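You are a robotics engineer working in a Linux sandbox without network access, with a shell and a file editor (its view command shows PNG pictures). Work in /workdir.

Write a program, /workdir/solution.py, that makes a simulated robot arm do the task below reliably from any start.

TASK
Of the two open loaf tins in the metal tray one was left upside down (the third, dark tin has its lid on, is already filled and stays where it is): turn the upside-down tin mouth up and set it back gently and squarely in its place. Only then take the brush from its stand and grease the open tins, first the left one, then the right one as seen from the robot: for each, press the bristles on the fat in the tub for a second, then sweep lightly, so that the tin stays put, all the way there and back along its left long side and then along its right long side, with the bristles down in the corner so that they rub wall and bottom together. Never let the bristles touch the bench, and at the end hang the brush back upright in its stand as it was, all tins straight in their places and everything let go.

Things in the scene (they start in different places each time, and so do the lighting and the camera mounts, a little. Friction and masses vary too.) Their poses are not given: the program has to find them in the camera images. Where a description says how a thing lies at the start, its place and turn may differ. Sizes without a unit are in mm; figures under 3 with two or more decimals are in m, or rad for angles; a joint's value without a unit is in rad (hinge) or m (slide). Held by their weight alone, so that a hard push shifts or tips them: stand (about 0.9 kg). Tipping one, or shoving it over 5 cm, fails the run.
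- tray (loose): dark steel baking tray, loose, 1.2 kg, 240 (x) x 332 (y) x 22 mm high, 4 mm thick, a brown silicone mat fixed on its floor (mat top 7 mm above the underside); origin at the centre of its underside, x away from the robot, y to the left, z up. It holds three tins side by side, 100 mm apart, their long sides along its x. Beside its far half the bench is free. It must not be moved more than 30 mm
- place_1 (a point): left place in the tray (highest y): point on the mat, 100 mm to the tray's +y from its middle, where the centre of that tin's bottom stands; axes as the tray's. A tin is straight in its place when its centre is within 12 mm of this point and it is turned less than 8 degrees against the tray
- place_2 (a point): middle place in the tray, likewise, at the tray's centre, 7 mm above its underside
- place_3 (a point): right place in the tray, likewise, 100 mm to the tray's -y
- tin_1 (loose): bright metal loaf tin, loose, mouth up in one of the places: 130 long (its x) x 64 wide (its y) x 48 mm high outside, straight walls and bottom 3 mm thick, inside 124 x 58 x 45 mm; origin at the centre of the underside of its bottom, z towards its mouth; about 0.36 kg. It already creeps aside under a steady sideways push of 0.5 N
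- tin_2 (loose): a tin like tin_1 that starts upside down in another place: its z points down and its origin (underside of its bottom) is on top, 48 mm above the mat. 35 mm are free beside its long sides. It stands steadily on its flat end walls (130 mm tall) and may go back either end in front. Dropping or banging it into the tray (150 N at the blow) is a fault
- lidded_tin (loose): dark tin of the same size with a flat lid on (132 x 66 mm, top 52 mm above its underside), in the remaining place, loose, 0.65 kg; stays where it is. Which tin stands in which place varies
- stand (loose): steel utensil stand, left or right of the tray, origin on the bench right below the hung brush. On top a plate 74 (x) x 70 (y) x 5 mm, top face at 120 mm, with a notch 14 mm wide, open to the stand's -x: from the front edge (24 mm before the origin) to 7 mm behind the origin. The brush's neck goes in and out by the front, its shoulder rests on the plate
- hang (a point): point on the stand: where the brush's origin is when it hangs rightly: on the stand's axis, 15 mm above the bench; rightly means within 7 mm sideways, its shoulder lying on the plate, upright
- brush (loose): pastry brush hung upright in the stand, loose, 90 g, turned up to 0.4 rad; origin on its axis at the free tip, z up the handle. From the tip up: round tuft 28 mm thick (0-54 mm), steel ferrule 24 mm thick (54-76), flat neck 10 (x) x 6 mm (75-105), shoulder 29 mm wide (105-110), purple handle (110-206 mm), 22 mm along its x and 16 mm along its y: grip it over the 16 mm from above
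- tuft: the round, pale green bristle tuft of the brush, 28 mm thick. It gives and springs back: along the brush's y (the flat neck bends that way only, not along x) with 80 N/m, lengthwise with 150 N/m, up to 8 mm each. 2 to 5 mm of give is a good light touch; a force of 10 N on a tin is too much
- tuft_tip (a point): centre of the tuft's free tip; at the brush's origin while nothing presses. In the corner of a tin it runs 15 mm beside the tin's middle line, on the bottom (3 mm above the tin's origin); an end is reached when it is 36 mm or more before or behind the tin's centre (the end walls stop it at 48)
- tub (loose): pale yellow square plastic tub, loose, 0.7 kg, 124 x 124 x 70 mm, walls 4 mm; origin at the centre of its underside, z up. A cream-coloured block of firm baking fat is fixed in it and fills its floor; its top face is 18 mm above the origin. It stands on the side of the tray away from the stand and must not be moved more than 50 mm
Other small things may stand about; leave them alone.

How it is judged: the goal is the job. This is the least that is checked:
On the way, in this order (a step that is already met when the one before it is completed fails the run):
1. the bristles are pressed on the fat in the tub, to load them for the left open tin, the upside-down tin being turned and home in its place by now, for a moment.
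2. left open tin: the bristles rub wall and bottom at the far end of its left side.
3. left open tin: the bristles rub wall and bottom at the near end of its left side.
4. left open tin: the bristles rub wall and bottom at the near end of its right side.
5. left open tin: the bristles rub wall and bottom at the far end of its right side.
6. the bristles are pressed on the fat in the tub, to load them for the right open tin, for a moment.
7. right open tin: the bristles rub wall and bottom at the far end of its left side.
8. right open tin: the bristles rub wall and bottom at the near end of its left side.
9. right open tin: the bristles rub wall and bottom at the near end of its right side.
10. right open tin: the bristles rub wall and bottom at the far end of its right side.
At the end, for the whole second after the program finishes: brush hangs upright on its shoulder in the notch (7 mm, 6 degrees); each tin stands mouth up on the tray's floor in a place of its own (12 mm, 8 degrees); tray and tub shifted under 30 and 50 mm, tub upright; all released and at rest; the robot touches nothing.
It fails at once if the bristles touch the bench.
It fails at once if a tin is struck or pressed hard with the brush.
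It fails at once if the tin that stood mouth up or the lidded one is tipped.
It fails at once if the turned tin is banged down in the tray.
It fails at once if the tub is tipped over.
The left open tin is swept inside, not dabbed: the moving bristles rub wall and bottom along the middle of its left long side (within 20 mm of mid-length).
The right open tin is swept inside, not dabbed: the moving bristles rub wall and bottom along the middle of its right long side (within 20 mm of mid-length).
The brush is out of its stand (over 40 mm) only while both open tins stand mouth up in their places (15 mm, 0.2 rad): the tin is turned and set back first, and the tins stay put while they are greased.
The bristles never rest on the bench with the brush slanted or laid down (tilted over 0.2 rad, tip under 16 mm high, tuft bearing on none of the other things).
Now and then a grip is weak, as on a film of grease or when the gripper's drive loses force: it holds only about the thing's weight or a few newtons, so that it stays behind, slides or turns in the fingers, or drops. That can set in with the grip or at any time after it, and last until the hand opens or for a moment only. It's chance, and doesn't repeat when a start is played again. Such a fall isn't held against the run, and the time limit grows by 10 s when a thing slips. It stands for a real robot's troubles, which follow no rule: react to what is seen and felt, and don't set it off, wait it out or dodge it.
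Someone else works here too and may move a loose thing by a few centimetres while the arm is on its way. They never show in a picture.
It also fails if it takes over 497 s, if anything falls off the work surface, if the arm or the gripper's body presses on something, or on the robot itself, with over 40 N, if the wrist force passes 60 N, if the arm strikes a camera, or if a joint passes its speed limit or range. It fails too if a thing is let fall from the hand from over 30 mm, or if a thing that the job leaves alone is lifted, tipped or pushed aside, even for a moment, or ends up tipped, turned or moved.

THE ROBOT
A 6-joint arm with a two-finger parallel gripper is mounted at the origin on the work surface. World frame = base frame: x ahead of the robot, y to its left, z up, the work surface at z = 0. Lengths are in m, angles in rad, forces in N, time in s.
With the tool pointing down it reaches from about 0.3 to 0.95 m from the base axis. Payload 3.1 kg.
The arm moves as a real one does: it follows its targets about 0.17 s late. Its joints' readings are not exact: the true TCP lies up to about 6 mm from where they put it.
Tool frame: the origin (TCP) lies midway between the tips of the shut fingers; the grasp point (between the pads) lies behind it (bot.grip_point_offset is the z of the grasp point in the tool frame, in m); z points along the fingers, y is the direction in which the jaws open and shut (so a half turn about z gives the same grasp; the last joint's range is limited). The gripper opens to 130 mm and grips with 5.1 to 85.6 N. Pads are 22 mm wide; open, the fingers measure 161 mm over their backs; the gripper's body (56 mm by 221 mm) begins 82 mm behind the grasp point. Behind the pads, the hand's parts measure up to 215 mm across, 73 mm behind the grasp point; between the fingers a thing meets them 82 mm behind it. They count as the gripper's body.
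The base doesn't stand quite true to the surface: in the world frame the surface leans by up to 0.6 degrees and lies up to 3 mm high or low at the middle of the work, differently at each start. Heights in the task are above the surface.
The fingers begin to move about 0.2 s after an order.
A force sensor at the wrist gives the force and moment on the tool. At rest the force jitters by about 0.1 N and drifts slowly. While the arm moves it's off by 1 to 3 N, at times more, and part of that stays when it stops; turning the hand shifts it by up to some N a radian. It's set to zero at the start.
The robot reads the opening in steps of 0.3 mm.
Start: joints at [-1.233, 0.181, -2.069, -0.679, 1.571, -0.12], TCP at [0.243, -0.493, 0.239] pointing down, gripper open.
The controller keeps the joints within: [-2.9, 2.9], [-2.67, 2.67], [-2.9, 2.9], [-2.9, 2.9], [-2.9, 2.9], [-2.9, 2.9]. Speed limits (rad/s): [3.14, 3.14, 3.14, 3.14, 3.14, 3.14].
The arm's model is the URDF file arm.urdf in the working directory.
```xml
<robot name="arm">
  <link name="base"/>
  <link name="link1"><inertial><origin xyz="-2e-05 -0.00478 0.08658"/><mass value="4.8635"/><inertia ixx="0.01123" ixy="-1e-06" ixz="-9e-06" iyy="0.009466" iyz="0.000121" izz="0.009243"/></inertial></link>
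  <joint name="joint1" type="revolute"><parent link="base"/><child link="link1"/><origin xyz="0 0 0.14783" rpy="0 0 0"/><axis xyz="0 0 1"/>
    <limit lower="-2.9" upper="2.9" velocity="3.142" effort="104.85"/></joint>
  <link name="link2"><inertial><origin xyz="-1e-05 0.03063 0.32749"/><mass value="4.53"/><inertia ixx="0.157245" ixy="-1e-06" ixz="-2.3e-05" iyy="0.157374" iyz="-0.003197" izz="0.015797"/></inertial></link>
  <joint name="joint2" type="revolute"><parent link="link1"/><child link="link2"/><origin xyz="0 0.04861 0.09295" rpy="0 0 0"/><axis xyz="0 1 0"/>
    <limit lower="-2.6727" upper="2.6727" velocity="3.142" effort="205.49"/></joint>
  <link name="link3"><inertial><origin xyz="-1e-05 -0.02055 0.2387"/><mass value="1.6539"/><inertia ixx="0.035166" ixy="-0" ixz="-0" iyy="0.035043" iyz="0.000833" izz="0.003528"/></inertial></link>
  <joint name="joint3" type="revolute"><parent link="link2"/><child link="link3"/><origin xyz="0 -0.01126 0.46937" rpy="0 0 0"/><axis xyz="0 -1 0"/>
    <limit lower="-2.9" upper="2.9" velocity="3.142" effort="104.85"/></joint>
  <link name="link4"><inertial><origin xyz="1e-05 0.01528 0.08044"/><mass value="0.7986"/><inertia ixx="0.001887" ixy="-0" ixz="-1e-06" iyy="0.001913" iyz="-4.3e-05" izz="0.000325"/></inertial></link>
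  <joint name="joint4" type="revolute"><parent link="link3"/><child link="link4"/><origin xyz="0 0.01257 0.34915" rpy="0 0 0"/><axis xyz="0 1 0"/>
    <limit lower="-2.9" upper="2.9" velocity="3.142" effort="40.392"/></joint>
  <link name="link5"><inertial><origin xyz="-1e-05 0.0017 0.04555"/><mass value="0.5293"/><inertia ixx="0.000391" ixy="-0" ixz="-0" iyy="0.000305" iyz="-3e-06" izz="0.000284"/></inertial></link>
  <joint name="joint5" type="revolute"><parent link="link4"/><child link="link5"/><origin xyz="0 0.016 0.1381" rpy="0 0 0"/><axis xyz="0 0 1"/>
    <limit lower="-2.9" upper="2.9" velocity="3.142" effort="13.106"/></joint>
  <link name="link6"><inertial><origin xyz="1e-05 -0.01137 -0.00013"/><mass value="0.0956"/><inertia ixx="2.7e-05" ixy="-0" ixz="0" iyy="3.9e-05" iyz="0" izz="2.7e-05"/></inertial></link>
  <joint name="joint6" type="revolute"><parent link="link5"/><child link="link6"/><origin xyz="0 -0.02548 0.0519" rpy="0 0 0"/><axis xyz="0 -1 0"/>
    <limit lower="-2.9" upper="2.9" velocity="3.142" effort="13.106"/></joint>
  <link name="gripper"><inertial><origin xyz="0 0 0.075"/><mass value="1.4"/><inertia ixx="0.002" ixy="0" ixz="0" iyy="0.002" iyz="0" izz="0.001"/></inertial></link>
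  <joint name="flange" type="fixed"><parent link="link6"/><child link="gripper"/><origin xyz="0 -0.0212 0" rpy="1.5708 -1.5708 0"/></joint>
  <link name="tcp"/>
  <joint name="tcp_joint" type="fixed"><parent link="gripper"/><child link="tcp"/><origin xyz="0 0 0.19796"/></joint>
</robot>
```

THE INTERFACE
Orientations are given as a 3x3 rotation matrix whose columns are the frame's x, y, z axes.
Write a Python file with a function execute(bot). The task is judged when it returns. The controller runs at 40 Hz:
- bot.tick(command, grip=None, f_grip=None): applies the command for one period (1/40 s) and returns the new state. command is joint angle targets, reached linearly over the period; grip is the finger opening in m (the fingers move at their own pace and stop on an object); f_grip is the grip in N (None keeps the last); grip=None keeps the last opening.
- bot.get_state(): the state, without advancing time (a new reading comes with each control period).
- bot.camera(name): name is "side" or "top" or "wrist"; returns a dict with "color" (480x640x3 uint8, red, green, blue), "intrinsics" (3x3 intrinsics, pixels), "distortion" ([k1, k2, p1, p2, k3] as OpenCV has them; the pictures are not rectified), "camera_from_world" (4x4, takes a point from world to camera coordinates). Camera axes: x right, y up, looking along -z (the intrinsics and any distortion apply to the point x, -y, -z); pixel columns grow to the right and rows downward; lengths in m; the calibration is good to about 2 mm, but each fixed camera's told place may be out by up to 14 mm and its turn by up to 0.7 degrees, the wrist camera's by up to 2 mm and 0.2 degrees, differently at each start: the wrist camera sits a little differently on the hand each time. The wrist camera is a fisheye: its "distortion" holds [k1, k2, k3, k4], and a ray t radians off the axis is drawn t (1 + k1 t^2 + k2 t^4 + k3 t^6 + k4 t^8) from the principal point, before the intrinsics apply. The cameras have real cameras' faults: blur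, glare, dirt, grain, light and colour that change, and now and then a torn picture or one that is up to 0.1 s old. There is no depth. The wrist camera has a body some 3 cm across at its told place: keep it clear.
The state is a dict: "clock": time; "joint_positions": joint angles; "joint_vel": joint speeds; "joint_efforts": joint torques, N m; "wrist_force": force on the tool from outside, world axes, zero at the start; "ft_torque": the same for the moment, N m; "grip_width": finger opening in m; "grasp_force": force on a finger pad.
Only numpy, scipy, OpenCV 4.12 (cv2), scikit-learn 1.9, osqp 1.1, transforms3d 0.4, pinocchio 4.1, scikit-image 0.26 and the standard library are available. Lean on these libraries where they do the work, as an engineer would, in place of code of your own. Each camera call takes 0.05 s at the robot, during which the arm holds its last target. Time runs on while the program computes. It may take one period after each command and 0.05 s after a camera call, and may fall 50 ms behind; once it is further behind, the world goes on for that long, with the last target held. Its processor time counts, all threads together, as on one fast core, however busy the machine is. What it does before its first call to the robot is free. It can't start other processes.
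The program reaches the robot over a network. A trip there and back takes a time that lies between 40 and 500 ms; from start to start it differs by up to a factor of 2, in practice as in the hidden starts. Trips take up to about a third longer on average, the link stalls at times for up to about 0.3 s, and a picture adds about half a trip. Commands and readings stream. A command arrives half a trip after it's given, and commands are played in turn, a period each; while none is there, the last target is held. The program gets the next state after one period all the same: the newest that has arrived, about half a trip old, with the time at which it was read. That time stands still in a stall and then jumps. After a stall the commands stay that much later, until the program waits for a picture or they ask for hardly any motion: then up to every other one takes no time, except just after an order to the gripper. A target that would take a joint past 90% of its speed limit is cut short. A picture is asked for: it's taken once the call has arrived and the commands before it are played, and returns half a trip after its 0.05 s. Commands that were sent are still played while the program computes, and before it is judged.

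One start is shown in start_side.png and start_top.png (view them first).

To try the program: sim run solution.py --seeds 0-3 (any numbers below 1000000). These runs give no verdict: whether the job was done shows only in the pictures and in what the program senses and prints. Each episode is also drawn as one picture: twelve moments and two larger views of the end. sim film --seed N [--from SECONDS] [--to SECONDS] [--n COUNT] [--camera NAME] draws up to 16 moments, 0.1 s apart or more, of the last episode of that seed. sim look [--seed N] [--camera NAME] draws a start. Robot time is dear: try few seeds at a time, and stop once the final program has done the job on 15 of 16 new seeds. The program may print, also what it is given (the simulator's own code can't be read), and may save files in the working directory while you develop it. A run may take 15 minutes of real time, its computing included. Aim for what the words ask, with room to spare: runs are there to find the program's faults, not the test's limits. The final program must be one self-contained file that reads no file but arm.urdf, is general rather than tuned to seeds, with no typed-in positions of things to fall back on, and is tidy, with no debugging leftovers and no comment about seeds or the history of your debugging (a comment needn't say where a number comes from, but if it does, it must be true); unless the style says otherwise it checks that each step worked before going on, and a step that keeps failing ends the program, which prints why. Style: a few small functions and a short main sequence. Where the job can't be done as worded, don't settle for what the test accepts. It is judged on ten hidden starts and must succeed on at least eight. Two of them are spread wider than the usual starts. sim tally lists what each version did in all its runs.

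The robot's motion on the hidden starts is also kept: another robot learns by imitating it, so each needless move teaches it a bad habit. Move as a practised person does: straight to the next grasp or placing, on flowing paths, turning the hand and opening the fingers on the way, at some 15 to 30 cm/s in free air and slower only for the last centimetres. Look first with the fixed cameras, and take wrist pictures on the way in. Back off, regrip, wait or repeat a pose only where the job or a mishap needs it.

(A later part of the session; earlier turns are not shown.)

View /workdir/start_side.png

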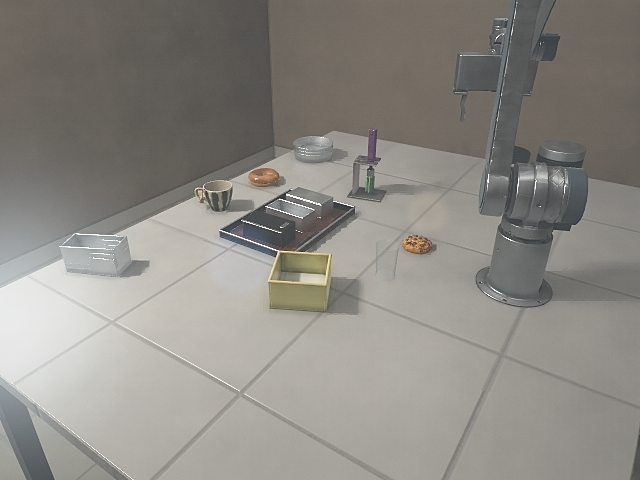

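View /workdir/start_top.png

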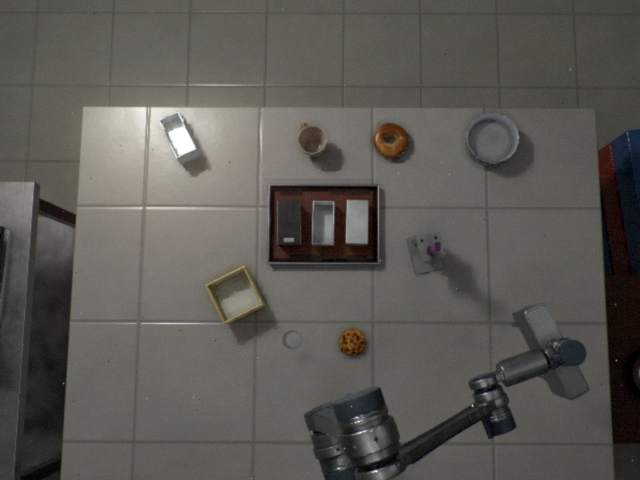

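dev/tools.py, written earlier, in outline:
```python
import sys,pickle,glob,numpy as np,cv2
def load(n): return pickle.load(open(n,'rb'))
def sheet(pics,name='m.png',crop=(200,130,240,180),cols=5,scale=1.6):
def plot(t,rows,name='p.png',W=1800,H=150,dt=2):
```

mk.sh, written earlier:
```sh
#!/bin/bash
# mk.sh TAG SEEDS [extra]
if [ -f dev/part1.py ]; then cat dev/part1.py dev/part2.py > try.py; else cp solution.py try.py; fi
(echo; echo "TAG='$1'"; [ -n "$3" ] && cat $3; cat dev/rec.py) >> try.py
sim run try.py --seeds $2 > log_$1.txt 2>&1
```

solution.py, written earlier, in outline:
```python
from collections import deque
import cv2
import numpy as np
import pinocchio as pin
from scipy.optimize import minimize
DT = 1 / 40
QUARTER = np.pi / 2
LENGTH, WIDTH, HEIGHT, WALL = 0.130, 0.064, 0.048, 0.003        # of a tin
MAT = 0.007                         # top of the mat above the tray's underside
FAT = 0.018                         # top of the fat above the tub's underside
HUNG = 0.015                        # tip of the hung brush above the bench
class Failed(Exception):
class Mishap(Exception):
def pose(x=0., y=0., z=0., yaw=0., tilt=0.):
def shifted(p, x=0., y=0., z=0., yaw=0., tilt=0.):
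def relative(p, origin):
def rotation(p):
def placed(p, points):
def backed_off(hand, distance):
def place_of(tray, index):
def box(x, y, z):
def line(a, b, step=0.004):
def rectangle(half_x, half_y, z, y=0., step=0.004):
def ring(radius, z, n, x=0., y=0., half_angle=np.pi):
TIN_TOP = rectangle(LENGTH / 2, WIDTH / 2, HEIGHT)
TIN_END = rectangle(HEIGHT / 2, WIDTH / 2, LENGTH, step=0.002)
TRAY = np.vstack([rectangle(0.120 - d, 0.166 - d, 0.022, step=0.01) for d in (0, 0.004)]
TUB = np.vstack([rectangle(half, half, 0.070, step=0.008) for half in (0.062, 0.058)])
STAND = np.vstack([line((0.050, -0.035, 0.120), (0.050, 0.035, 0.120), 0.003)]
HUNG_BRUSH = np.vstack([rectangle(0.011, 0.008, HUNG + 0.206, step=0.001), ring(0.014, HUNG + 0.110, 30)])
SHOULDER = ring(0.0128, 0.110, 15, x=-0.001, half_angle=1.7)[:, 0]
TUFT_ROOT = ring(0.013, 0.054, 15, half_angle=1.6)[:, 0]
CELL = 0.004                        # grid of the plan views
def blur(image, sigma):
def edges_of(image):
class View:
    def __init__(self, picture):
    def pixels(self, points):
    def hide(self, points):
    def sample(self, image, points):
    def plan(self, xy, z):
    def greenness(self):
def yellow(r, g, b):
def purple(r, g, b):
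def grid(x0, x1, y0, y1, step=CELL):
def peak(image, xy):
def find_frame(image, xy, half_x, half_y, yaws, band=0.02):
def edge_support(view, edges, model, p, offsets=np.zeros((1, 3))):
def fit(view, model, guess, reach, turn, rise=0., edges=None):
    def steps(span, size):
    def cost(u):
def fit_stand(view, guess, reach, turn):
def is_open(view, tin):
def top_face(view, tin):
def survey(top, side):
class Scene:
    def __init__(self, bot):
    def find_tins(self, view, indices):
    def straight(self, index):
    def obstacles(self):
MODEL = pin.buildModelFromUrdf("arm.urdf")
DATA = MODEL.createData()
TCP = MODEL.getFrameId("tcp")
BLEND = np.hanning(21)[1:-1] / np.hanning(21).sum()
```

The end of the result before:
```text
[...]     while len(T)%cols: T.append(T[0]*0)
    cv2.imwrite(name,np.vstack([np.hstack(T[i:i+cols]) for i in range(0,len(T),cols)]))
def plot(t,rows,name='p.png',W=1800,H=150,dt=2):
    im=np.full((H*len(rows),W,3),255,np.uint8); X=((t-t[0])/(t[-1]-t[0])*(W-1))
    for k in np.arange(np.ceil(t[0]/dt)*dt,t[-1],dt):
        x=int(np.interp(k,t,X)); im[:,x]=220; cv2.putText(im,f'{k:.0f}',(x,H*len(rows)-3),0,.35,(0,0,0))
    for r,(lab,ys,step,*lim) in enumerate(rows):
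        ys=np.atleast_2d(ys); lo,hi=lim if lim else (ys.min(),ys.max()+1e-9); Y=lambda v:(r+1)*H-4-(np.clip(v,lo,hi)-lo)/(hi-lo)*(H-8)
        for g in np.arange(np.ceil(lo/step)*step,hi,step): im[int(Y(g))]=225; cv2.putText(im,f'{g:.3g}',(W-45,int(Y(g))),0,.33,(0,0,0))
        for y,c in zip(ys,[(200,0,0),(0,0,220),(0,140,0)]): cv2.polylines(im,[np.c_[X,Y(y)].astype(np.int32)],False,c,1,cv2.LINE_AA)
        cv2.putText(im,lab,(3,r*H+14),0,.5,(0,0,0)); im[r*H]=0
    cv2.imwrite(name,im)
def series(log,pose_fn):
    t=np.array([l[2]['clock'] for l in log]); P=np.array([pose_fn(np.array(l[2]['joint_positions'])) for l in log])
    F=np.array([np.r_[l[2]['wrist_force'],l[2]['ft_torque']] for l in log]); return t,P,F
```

```bash
cd /workdir && sed -n 345,650p solution.py
```

```bash
cd /workdir && sim film --seed 113 --from 88 --to 110 --n 16 --camera side; ls pics/*113*
```

```text
        self.skew = self.q - self.joints(self.goal)     # the start's slight roll, faded out
        self.opening = self.squeeze = None
        self.held = None                                # width of the thing in the fingers
        self.wary = False                               # whether a weakening grip interrupts the move
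        self.loads, self.pad_forces = deque(maxlen=20), deque(maxlen=5)

    @property
    def actual(self):
        return hand_pose(self.state["joint_positions"])

    @property
    def weak(self):
        return max(self.pad_forces) < 0.4 * self.squeeze

    def load(self, periods):
        """Force and moment at the wrist over the last few periods."""
        return np.median(list(self.loads)[-periods:], axis=0)

    def joints(self, hand):
        q = joints_for(hand, self.q)
        if q is None:
            raise Failed(f"the pose {hand.round(3)} is out of reach")
        return q

    def jump(self, hand):
        self.goal, self.recent = hand, deque([hand] * len(BLEND), maxlen=len(BLEND))

    def stop(self):
        self.jump(BLEND @ np.array(self.recent))

    def tick(self):
        self.recent.append(self.goal)
        self.q, self.skew = self.joints(BLEND @ np.array(self.recent)), 0.9 * self.skew
        self.state = self.bot.tick(self.q + self.skew, grip=self.opening, f_grip=self.squeeze)
        self.loads.append(np.r_[self.state["wrist_force"], self.state["ft_torque"]])
        self.pad_forces.append(self.state["grasp_force"])
        if self.held and self.state["grip_width"] < self.held - 0.006:
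            self.held, self.wary = None, False
            raise Mishap("it left the fingers")
        if self.wary and self.weak:
            self.wary = False
            raise Mishap("the grip has gone weak")

    def wait(self, seconds):
        for _ in range(round(seconds / DT)):
            self.tick()

    def path(self, goal, speed):
        """The poses, a period apart, on the straight way to goal."""
        change = goal - self.goal
        seconds = max(np.linalg.norm(change[:3]) / speed, np.linalg.norm(change[3:]) / SPIN,
                      abs(self.joints(goal) - self.joints(self.goal)).max() / JOINT_SPEED)
        return np.linspace(self.goal, goal, int(seconds / DT) + 2)[1:]

    def move(self, goal, speed=FAST):
        for self.goal in self.path(goal, speed):
            self.tick()

    def reach_for(self, hand, height):
        self.move(shifted(hand, z=height))
        self.move(hand, NEAR)

    def flush(self):
        """Let the filter run out."""
        while self.recent[0] is not self.goal:
            self.tick()

    def arriving(self):
        """Yields every period until the readings show the hand at its goal."""
        for _ in range(70):
            error = abs(self.actual - self.goal)
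            if self.recent[0] is self.goal and error[:3].max() < 0.0008 and error[3:].max() < 0.005:
                return
            self.tick()
            yield

    def feeling(self, goal, speed):
        """A move that yields every period, until the readings show that it has ended."""
        for self.goal in self.path(goal, speed):
            self.tick()
            yield
        yield from self.arriving()

    def settle(self):
        for _ in self.arriving():
            pass
        self.wait(0.1)

    def lower_until_touch(self, lowest, force=1.5):
        """Creep straight down until something bears; tells whether it did."""
        self.settle()
        free = self.load(6)[2]
        for _ in self.feeling(pose(*self.goal[:2], lowest, *self.goal[3:]), CREEP):
            if self.load(2)[2] - free > force:
                self.jump(pose(*self.goal[:2], self.actual[2] + 0.001, *self.goal[3:]))
                return True
        return False

    def grasp(self, width, force):
        """Shut the fingers; tells whether they hold a thing of this width firmly."""
        self.flush()
        self.opening, self.squeeze = 0., force
        for _ in range(70):
            self.tick()
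            if min(self.pad_forces) > 0.6 * force or self.state["grip_width"] < width - 0.006:
                break
        self.held = width if abs(self.state["grip_width"] - width) < 0.004 and not self.weak else None
        return self.held is not None

    def release(self, opening):
        """Let go. The load of setting down is first let out, or it would kick the thing over."""
        if self.held:
            self.held = None
            self.wait(0.35)
            self.squeeze = LIGHTEST_GRIP
            self.wait(0.3)
        self.opening = opening
        self.wait(0.4)

    def look(self):
        """A wrist picture, with the hand's body and fingers masked."""
        self.flush()
        self.wait(0.25)
        view = View(self.bot.camera("wrist"))
        view.hide(placed(self.goal, box([-0.03, 0.0225], np.linspace(-0.125, 0.125, 9), [0.0935, 0.16])))
        finger = self.state["grip_width"] / 2 + np.array([-0.001, 0.017])
        for side in (-1, 1):
            view.hide(placed(self.goal, box([-0.012, 0.012], side * finger, [0, 0.09])))
        return view

    def sight(self, name, find):
        """Take wrist pictures until find(view) gives a pose with enough support."""
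        for _ in range(3):
            view = self.look()
            found, support = find(view)
            if support > 0.37:
                return view, found
        raise Failed(f"cannot make out the {name}")


def travel(arm, scene, goal):
    """Go to a pose, rising over the hung brush or bowing out round the base if they are near the way."""
    start, way = arm.goal, goal - arm.goal
    length = np.linalg.norm(way[:2]) + 1e-9

    def nearest(xy):
        share = np.clip((xy - start[:2]) @ way[:2] / length ** 2, 0, 1)
        return share, start + share * way

    share, point = nearest(scene.stand[:2])
    if not arm.held and np.linalg.norm((point - scene.stand)[:2]) < 0.13:
        for s in np.clip([share - 0.13 / length, share + 0.13 / length], 0, 1):
            over = start + s * way
            if over[2] < OVER_BRUSH - 0.006:
                arm.move(pose(*over[:2], OVER_BRUSH, *over[3:]))
    else:
        share, point = nearest(np.zeros(2))
        if 0.2 < share < 0.8 and np.hypot(*point[:2]) < 0.35:
            arm.move(pose(*point[:2] * 0.35 / np.hypot(*point[:2]), *point[2:]))
    arm.move(goal)


# ---------------------------------------------------------------- turning the tin

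TIN_OPENING, TIN_GRIP = WIDTH + 0.020, 28.
GAP = 0.012                         # under a carried tin


def room(arm, scene, hand):
    """The least margin, weighted to about m, that the arm has at a pose of the hand."""
    q = joints_for(hand, arm.q)
    if q is None:
        return -1.
    wrist = np.array([DATA.oMi[i].translation for i in (4, 5, 6)])
    body = placed(hand, box([-0.028, 0.028], [-0.11, -0.055, 0, 0.055, 0.11], [0.09, 0.12, 0.15, 0.19]))
    camera = placed(hand, np.array([0.066, 0, 0.179]))
    points, radii = np.vstack([wrist, camera, body]), np.r_[0.06, 0.04, 0.05, 0.02, np.zeros(len(body))]
    margins = [0.1 * (2.85 - abs(q).max()), 0.1 * (-q[2] - 0.3),            # joint ranges, straight elbow
               0.3 * (wrist[:, 2].min() - 0.12), 0.5 * (camera[2] - 0.05)]  # small things on the bench
    for p, radius, height in scene.obstacles():
        beside = np.linalg.norm(points[:, :2] - p[:2], axis=1) - radius
        margins.append((np.maximum(beside, points[:, 2] - height) - radii).min())
    return min(margins)


def best_swing(arm, scene, start, end):
    """Margin and starting tilt of the roomiest quarter swing of the hand between two grasp points."""
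    def margin(tilt):
        ends = (shifted(start, tilt=tilt), shifted(end, z=GAP, tilt=tilt + QUARTER))
        return min(0.025, *(room(arm, scene, p) for p in ends)) - 0.002 * abs(tilt + QUARTER / 2)
    return max((margin(tilt), tilt) for tilt in np.radians(np.arange(-55, -9, 5)))


def plan_turn(arm, scene, start, end):
    """Where in its lane the tin is to stand on end, and the tilts at which it is gripped."""
    plans = []
    for x in (-0.05, -0.025, 0, 0.025, 0.05):
        spot = shifted(end, x=x, z=(LENGTH - HEIGHT) / 2)
        first, second = best_swing(arm, scene, start, spot), best_swing(arm, scene, spot, end)
        plans.append((first[0] + second[0] - 0.01 * abs(x), spot, first[1], second[1]))
    return max(plans, key=lambda plan: plan[0])[1:]


def carry_tin(arm, end, pitch_from, pitch_to):
    """Grip the tin at its centre, pitch it just above the mat and set its centre down at end."""
    def centre_height(share):
        pitch = pitch_from + share * (pitch_to - pitch_from)
        return LENGTH / 2 * abs(np.sin(pitch)) + HEIGHT / 2 * abs(np.cos(pitch))

    if not arm.grasp(WIDTH, TIN_GRIP):
        raise Mishap("the fingers got no hold on it")
    start = arm.goal
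    end = pose(*end[:4], start[4] + pitch_to - pitch_from)
    arm.move(shifted(start, z=GAP), NEAR)
    for share in np.linspace(0, 1, 11)[1:]:
        arc = centre_height(share) - (1 - share) * centre_height(0) - share * centre_height(1)
        arm.move(shifted(start + share * (end - start), z=arc + GAP + 0.006 * np.sin(np.pi * share)), NEAR)
    arm.move(shifted(end, z=0.008), NEAR)
    lowest = end[2] - centre_height(1) + HEIGHT / 2 - 0.010
    if not arm.lower_until_touch(lowest):
        raise Mishap("it did not meet the mat")
    if not -0.008 < arm.goal[2] - end[2] < 0.0075:
        arm.lower_until_touch(lowest, 8.)       # lets a tin that hangs askew come flat
        raise Mishap("it met the mat at the wrong height")
    arm.release(TIN_OPENING)


def inspect_tin(arm, scene, index):
    """Look down on a tin; tells whether it is mouth "up", mouth "down" or "on end"."""
    arm.opening = TIN_OPENING
    travel(arm, scene, shifted(place_of(scene.tray, index), x=-0.06, z=0.16))
    view, scene.tray = arm.sight("tray", lambda view: fit(view, TRAY, scene.tray, 0.075, 0.2, 0.006))
    scene.find_tins(view, scene.open)
    (lying, fits_lying), (on_end, fits_on_end) = (
        fit(view, model, place_of(scene.tray, index), (0.085, 0.035), 0.3) for model in (TIN_TOP, TIN_END))
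    if max(fits_lying, fits_on_end) < 0.5:
        raise Failed("cannot make out how the tin lies")
    if fits_on_end > fits_lying:
        scene.tins[index] = on_end
        return "on end"
    scene.tins[index] = lying
    return "up" if is_open(view, lying) else "down"


def put_right(arm, scene, index):
    """Bring an open tin mouth up and straight into its place, from however it lies; tells whether it had to."""
    for tries in range(6):
        attitude = inspect_tin(arm, scene, index)
        if attitude == "up" and scene.straight(index):
            return tries > 0
        centre = shifted(scene.tins[index], z=(LENGTH if attitude == "on end" else HEIGHT) / 2)
        home = shifted(place_of(scene.tray, index), z=HEIGHT / 2)
        try:
            if attitude == "down":
                spot, first, second = plan_turn(arm, scene, centre, home)
                arm.reach_for(shifted(centre, tilt=first), 0.07)
                carry_tin(arm, spot, 0, QUARTER)
                arm.move(pose(*arm.goal[:4], second))
                carry_tin(arm, home, QUARTER, 2 * QUARTER)
            elif attitude == "on end":
                arm.reach_for(shifted(centre, tilt=best_swing(arm, scene, centre, home)[1]), 0.09)
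                carry_tin(arm, home, QUARTER, 2 * QUARTER)
            else:
                arm.reach_for(centre, 0.07)
                carry_tin(arm, home, 0, 0)
            arm.move(shifted(arm.goal, z=0.05, tilt=-0.25 * arm.goal[4]), 0.15)
        except Mishap as why:
            print(f"tin: {why}; looking again")
            arm.stop()
            arm.release(TIN_OPENING)
            arm.move(pose(*arm.goal[:2], home[2] + 0.135, arm.goal[3]), 0.15)
    raise Failed("the tin will not stay mouth up in its place")


def straighten_tins(arm, scene):
    for index in scene.open:
        if not scene.straight(index):
            put_right(arm, scene, index)


def turn_tin(arm, scene):
    from_above = scene.tray
    if not any(put_right(arm, scene, index) for index in scene.flattest_first):
        raise Failed("neither open tin is upside down")
    camera_error = pose(*(scene.tray - from_above)[:2].clip(-0.03, 0.03), scene.tray[2])
    scene.tub, scene.stand = scene.tub + camera_error, scene.stand + camera_error
    straighten_tins(arm, scene)


# ---------------------------------------------------------------- the brush

BRUSH_OPENING, BRUSH_GRIP = 0.06, 30.
REACH = 0.140                       # from the fingertips to the tip of the held brush
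CARRY = 0.135                       # height of the tip on its ways, clear of the stand and of small things
LIFT = 0.012                        # of the shoulder over the plate, on the way in and out
SHORT = 0.002                       # of the stand's axis, to keep the neck off the end of the notch
LEVER = 0.32                        # from the force sensor to where the tuft rubs
PUSH_PER_GIVE = 80.                 # N/m, sideways
DRAG_PER_GIVE = 40.                 # N of friction at the tip per m of lengthwise give
GIVE = 0.0035                       # against wall and bottom
CORNER, STROKE = 0.015, 0.043       # the tip's run in a tin, from the tin's centre


def colour_spots(view):
    """Small purple and small green patches."""
    greenness = view.greenness()
```

```text
picture: /workdir/pics/part_3_113.png
pics/film_67_113.png
pics/part_3_113.png
```

View /workdir/pics/part_3_113.png

```bash
cd /workdir && ./mk.sh c113 113 dev/instr.py; cat log_c113.txt
```

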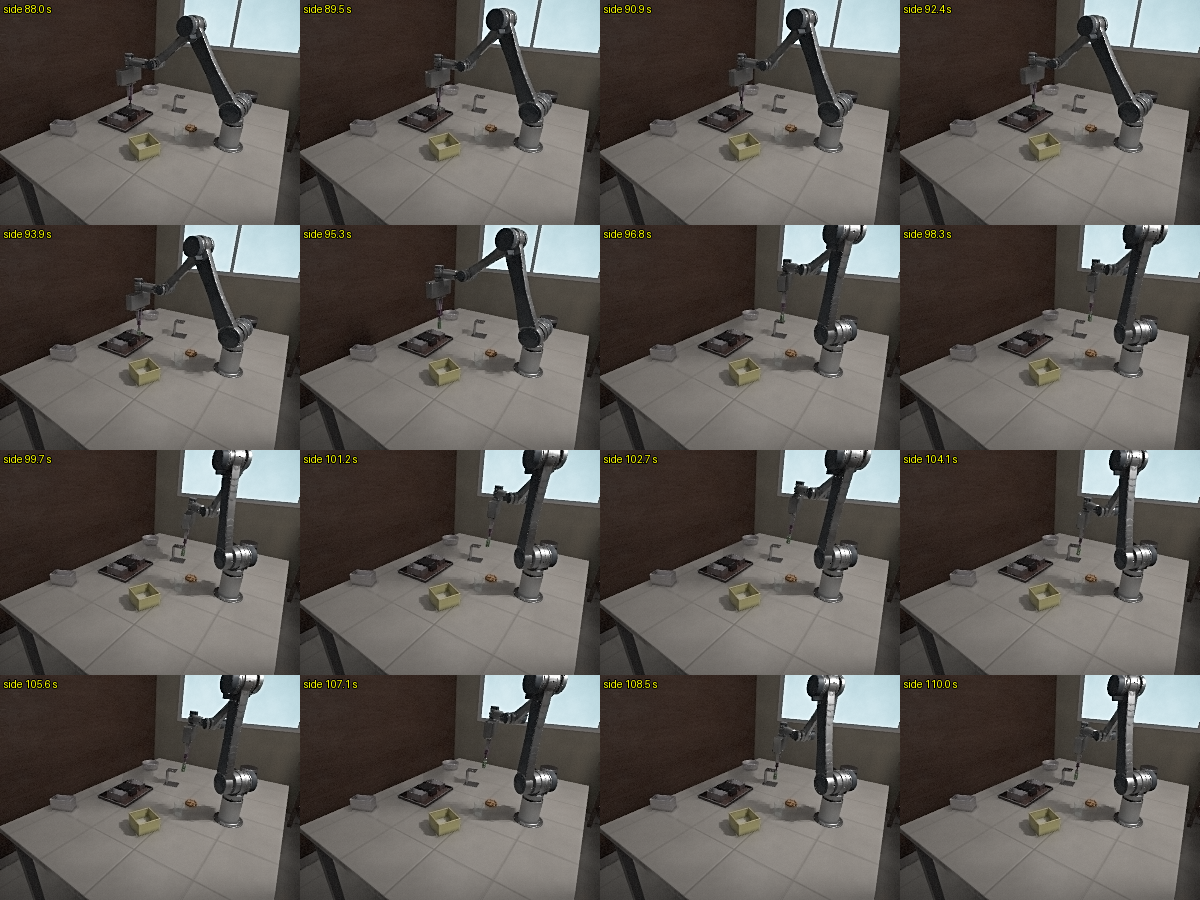

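```text
seed 113: ran (112.07 s, 2.65 s of it while the program computed)
  peaks (forces smoothed over 0.04 s; joint_speed as a share of its limit): {'wrist_N': 8.49, 'joint_speed': 0.55}
  printed:
    tray [-8 -8  5  1] 0.72
    tin [0 2 0 1] 0.84
    end [27 11  0 -1] 0.53
    4.9 down
    plan [0.68 0.2 ] -0.05 [-30. -35.]
    15.0 low True 9.0
    25.4 low True 7.0
    tray [ 1 -1  1 -1] 0.76
    tin [1 0 0 1] 0.84
    end [-21   8   0   1] 0.54
    28.3 up
    stand [ 1  0  0 21] 0.64
    hdl [ 0  1  0 42] 0.63
    h0/0
    tub [-5  2  0 -7] 0.56
    h0/0
    46.4 touch 4.1
    tin [1 0 0 0] 0.75
    h3/1
    54.9 touch 1.5
    swept the left side: give 3.7 mm, drag 0.21 N
    swept the right side: give 3.7 mm, drag 0.19 N
    tub [1 0 0 0] 0.56
    h0/0
    74.5 touch -0.4
    tin [0 0 0 1] 0.74
    h0/0
    83.8 touch -1.2
    swept the left side: give 3.4 mm, drag 0.22 N
    swept the right side: give 3.8 mm, drag 0.22 N
    stand [ 0  0  0 -1] 0.7
    h21/9
    brush: it met the stand; backing out
    stand [32  0  0  0] 0.71
    h21/9
    brush: it met the stand; backing out
    stand [35  0  0  0] 0.69
    h21/9
    brush: it met the stand; backing out
    stopped: the brush will not go into the notch
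    data/c113_fea7984a.pk
seed 113 drawn, picture: /workdir/pics/film_68_113.png
1 run
```

```bash
cd /workdir && cat > /tmp/a.py <<'E'
import sys; sys.path.insert(0,'dev'); sys.path.insert(0,'.')
from tools import *
log,pics=load('data/c113_fea7984a.pk')
for i,p in enumerate(pics): print(i,p[0],p[2],p[3])
sheet([p for p in pics if p[0]=='wrist'][2:],crop=(240,190,160,150),cols=4,scale=2.8)
E
python3 /tmp/a.py; ls data | wc -l; ls data; ls dev
```

View /workdir/m.png

```text
0 top 0 __init__
1 side 0 __init__
2 wrist 158 turn_tin/<genexpr>/put_right/inspect_tin/inspect_tin/sight/look
3 wrist 1039 turn_tin/<genexpr>/put_right/inspect_tin/inspect_tin/sight/look
4 wrist 1152 grease_tins/find_brush/sight/look
5 wrist 1266 grease_tins/take_brush/__init__/look
6 wrist 1311 grease_tins/take_brush/look
7 wrist 1482 grease_tins/use_brush/find_tub/look_from/sight/look
8 wrist 1783 grease_tins/use_brush/sweep_tin/look_from/sight/look
9 wrist 2558 grease_tins/use_brush/find_tub/look_from/sight/look
10 wrist 2876 grease_tins/use_brush/sweep_tin/look_from/sight/look
11 wrist 3642 grease_tins/use_brush/hang_brush/look_from/sight/look
12 wrist 3789 grease_tins/use_brush/hang_brush/look_from/sight/look
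13 wrist 3942 grease_tins/use_brush/hang_brush/look_from/sight/look
42
a_feac368c.pk
b_fea1201b.pk
b_fea675c1.pk
b_fea7d062.pk
b_feaa03fb.pk
c113_fea7984a.pk
c_fea05113.pk
c_fea0d319.pk
c_fea321df.pk
c_fea56dbb.pk
c_fea8054d.pk
c_fea8b6b6.pk
c_fea96389.pk
c_feaa03fb.pk
d_fea0baa0.pk
d_fea3af02.pk
d_fea4c548.pk
d_fea5115d.pk
d_fea62d37.pk
d_fea6a08e.pk
d_fea915cc.pk
d_feaa5dd5.pk
d_feac74dd.pk
d_fead208f.pk
e_fea2676e.pk
e_feab543d.pk
f1_fea32d68.pk
f2_feac6f4a.pk
f3_fea9a48a.pk
g_fe9f5fa0.pk
g_fea4a3e4.pk
g_fea64957.pk
g_fea8c84d.pk
g_feabf41d.pk
g_fead95d6.pk
h_fe9f5fa0.pk
h_fea1a692.pk
h_fea8c84d.pk
h_fea9346b.pk
h_fea9fa68.pk
h_feaeb951.pk
probe0.pk
exp1.py
fault.py
instr.py
old1.py
old2.py
probe.py
rec.py
t1.py
t10.py
t11.py
t12.py
t13.py
t14.py
t15.py
t16.py
t17.py
t18.py
t19.py
t2.py
t20.py
t21.py
t22.py
t23.py
t24.py
t25.py
t26.py
t27.py
t3.py
t4.py
t5.py
t6.py
t7.py
t8.py
t9.py
tools.py
v1.py
v2.py
v_d.py
vis.py
x.py
```

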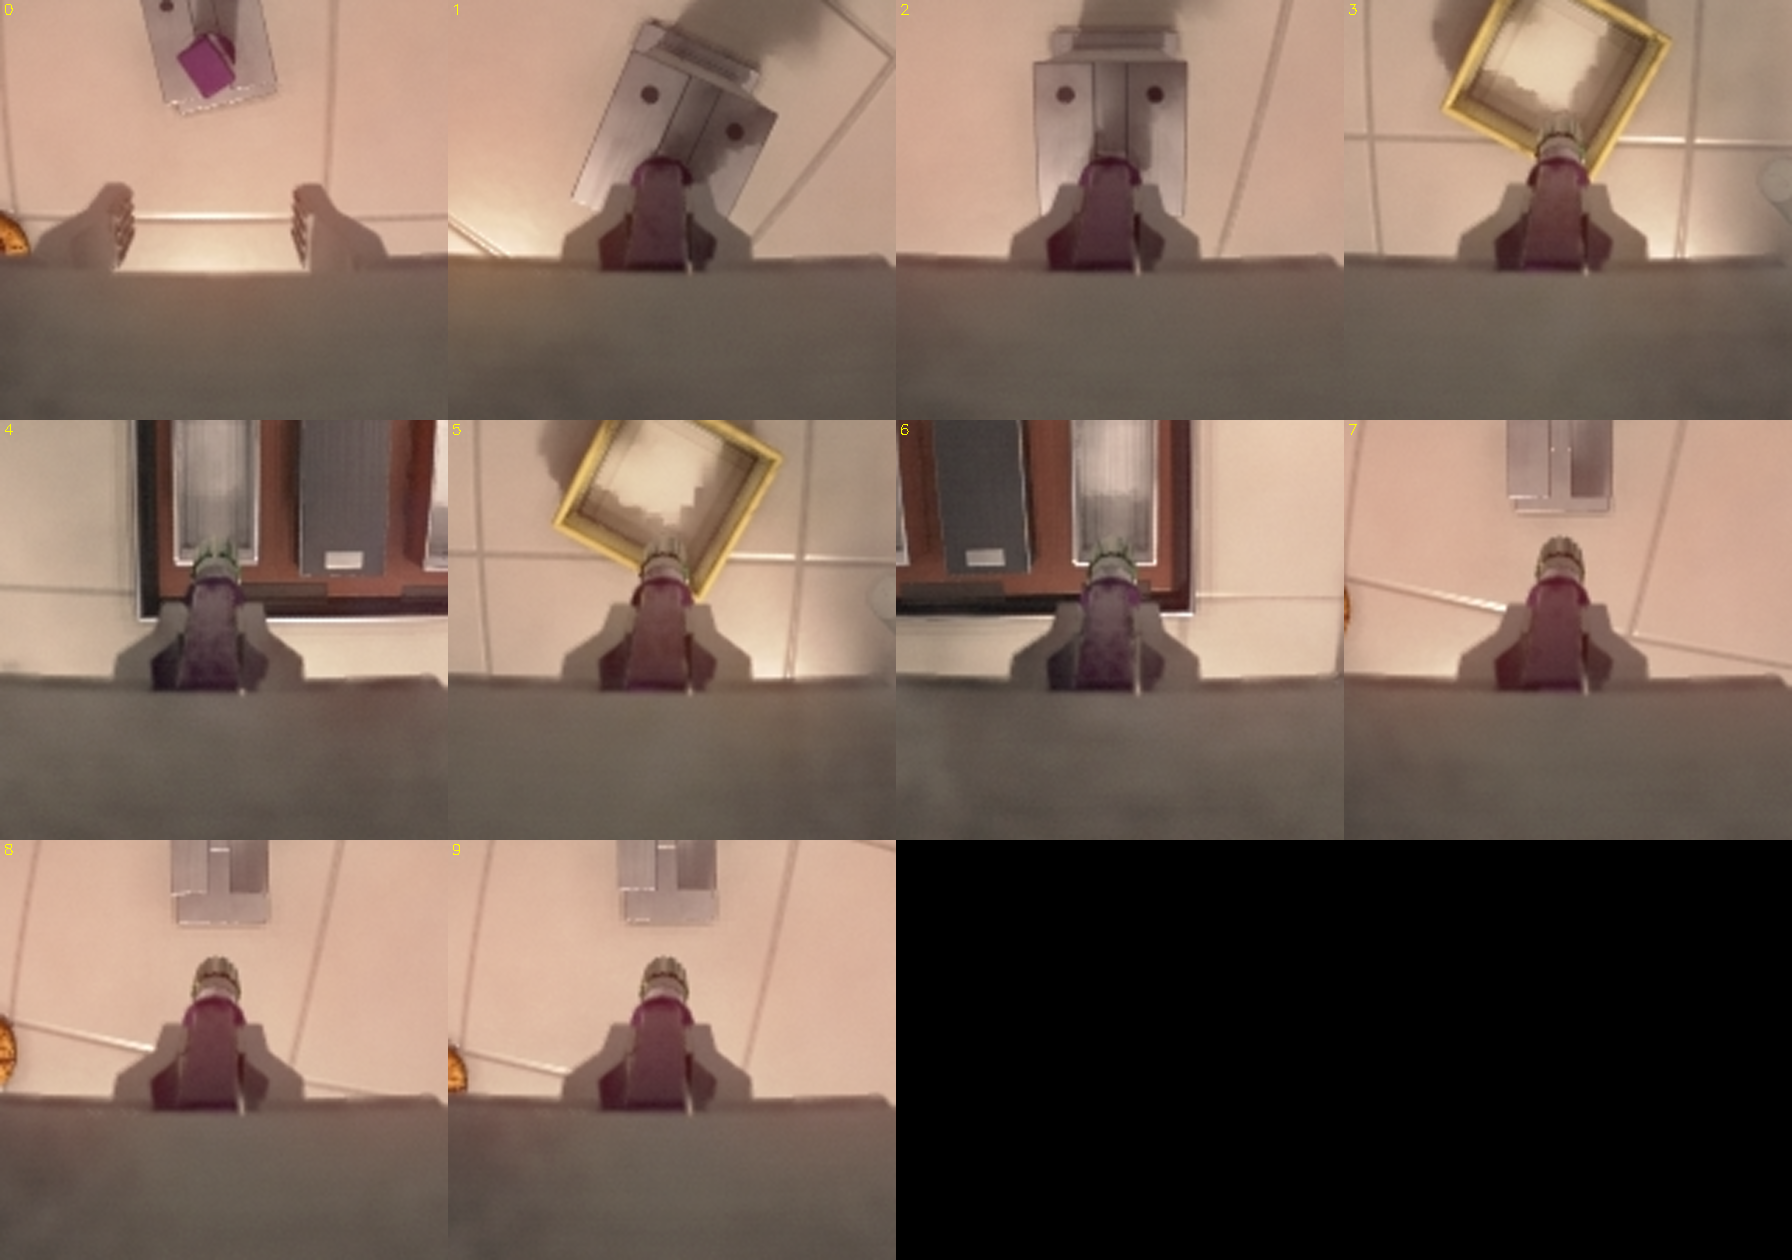

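```bash
cd /workdir && grep -l measure dev/t*.py; cat dev/fault.py; cat > /tmp/b.py <<'E'
import sys,glob; sys.path.insert(0,'dev'); sys.path.insert(0,'.')
from tools import *
import solution as S, pickle
out=[]
for f in sorted(glob.glob('data/*.pk')):
    try: log,pics=load(f)
    except Exception as e: print(f,e); continue
    names=[(i,p[3].split('/')[-4:]) for i,p in enumerate(pics) if p[0]=='wrist' and p[2]>0 and 0.012<log[p[2]-1][2]['grip_width']<0.02]
    seq=[(pics[i][1],S.hand_pose(log[pics[i][2]-1][0]),pics[i][3],log[pics[i][2]-1][2]['clock']) for i,_ in names]
    print(f,len(seq),[s[2].split('/')[-2] for s in seq][:3])
    out.append((f,seq))
pickle.dump(out,open('/tmp/held.pk','wb'))
E
python3 /tmp/b.py; grep -h "h[0-9-]*/[0-9-]" log_*.txt | sort | uniq -c | sort -rn | head -40
```

```text
_ex0=execute
def execute(bot):
    import sys
    tick=bot.tick; S=dict(n=0,prev=None,t=0,g=0)
    def tk(q,grip=None,f_grip=None):
        if grip==0 and S['prev']!=0: S['g']+=1; S['t']=0; S['brush']=f_grip==BRUSH_GRIP; S['b']=S.get('b',0)+S['brush']
        S['prev']=grip; S['t']+=1; fake=False
        for kind,k,t0,n,gg,ff in FAULTS:
            if grip==0 and t0<=S['t']<t0+n and ((kind=='tin' and not S['brush'] and S['g']==k) or (kind=='brush' and S['brush'] and S['b']==k)):
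                if S['t']==t0: print('FAULT',kind,_T())
                grip,f_grip=gg,ff or f_grip
        st=dict(tick(q,grip=grip,f_grip=f_grip))
        if S['prev']==0 and S['t']>30 and _A[0].held: st['grasp_force']=28.
        return st
    bot.tick=tk
    _ex0(bot)
     37     h0/0
     14     h1/0
     14     h-1/-1
      7     h3/0
      3     h4/0
      3     h21/9
      3     h2/1
      3     h2/-1
      3     h-2/0
      2     h2/0
      2     h1/-1
      2     h0/-1
      2     h-2/-1
      1     h40/0
      1     h4/-22
      1     h36/-1
      1     h3/1
      1     h3/-22
      1     h3/-1
      1     h1/-2
      1     h0/-2
      1     h-4/-1
      1     h-2/-2
      1     h-1/-2
Traceback (most recent call last):
  File "/tmp/b.py", line 10, in <module>
    print(f,len(seq),[s[2].split('/')[-2] for s in seq][:3])
                      ~~~~~~~~~~~~~~~^^^^
IndexError: list index out of range
```

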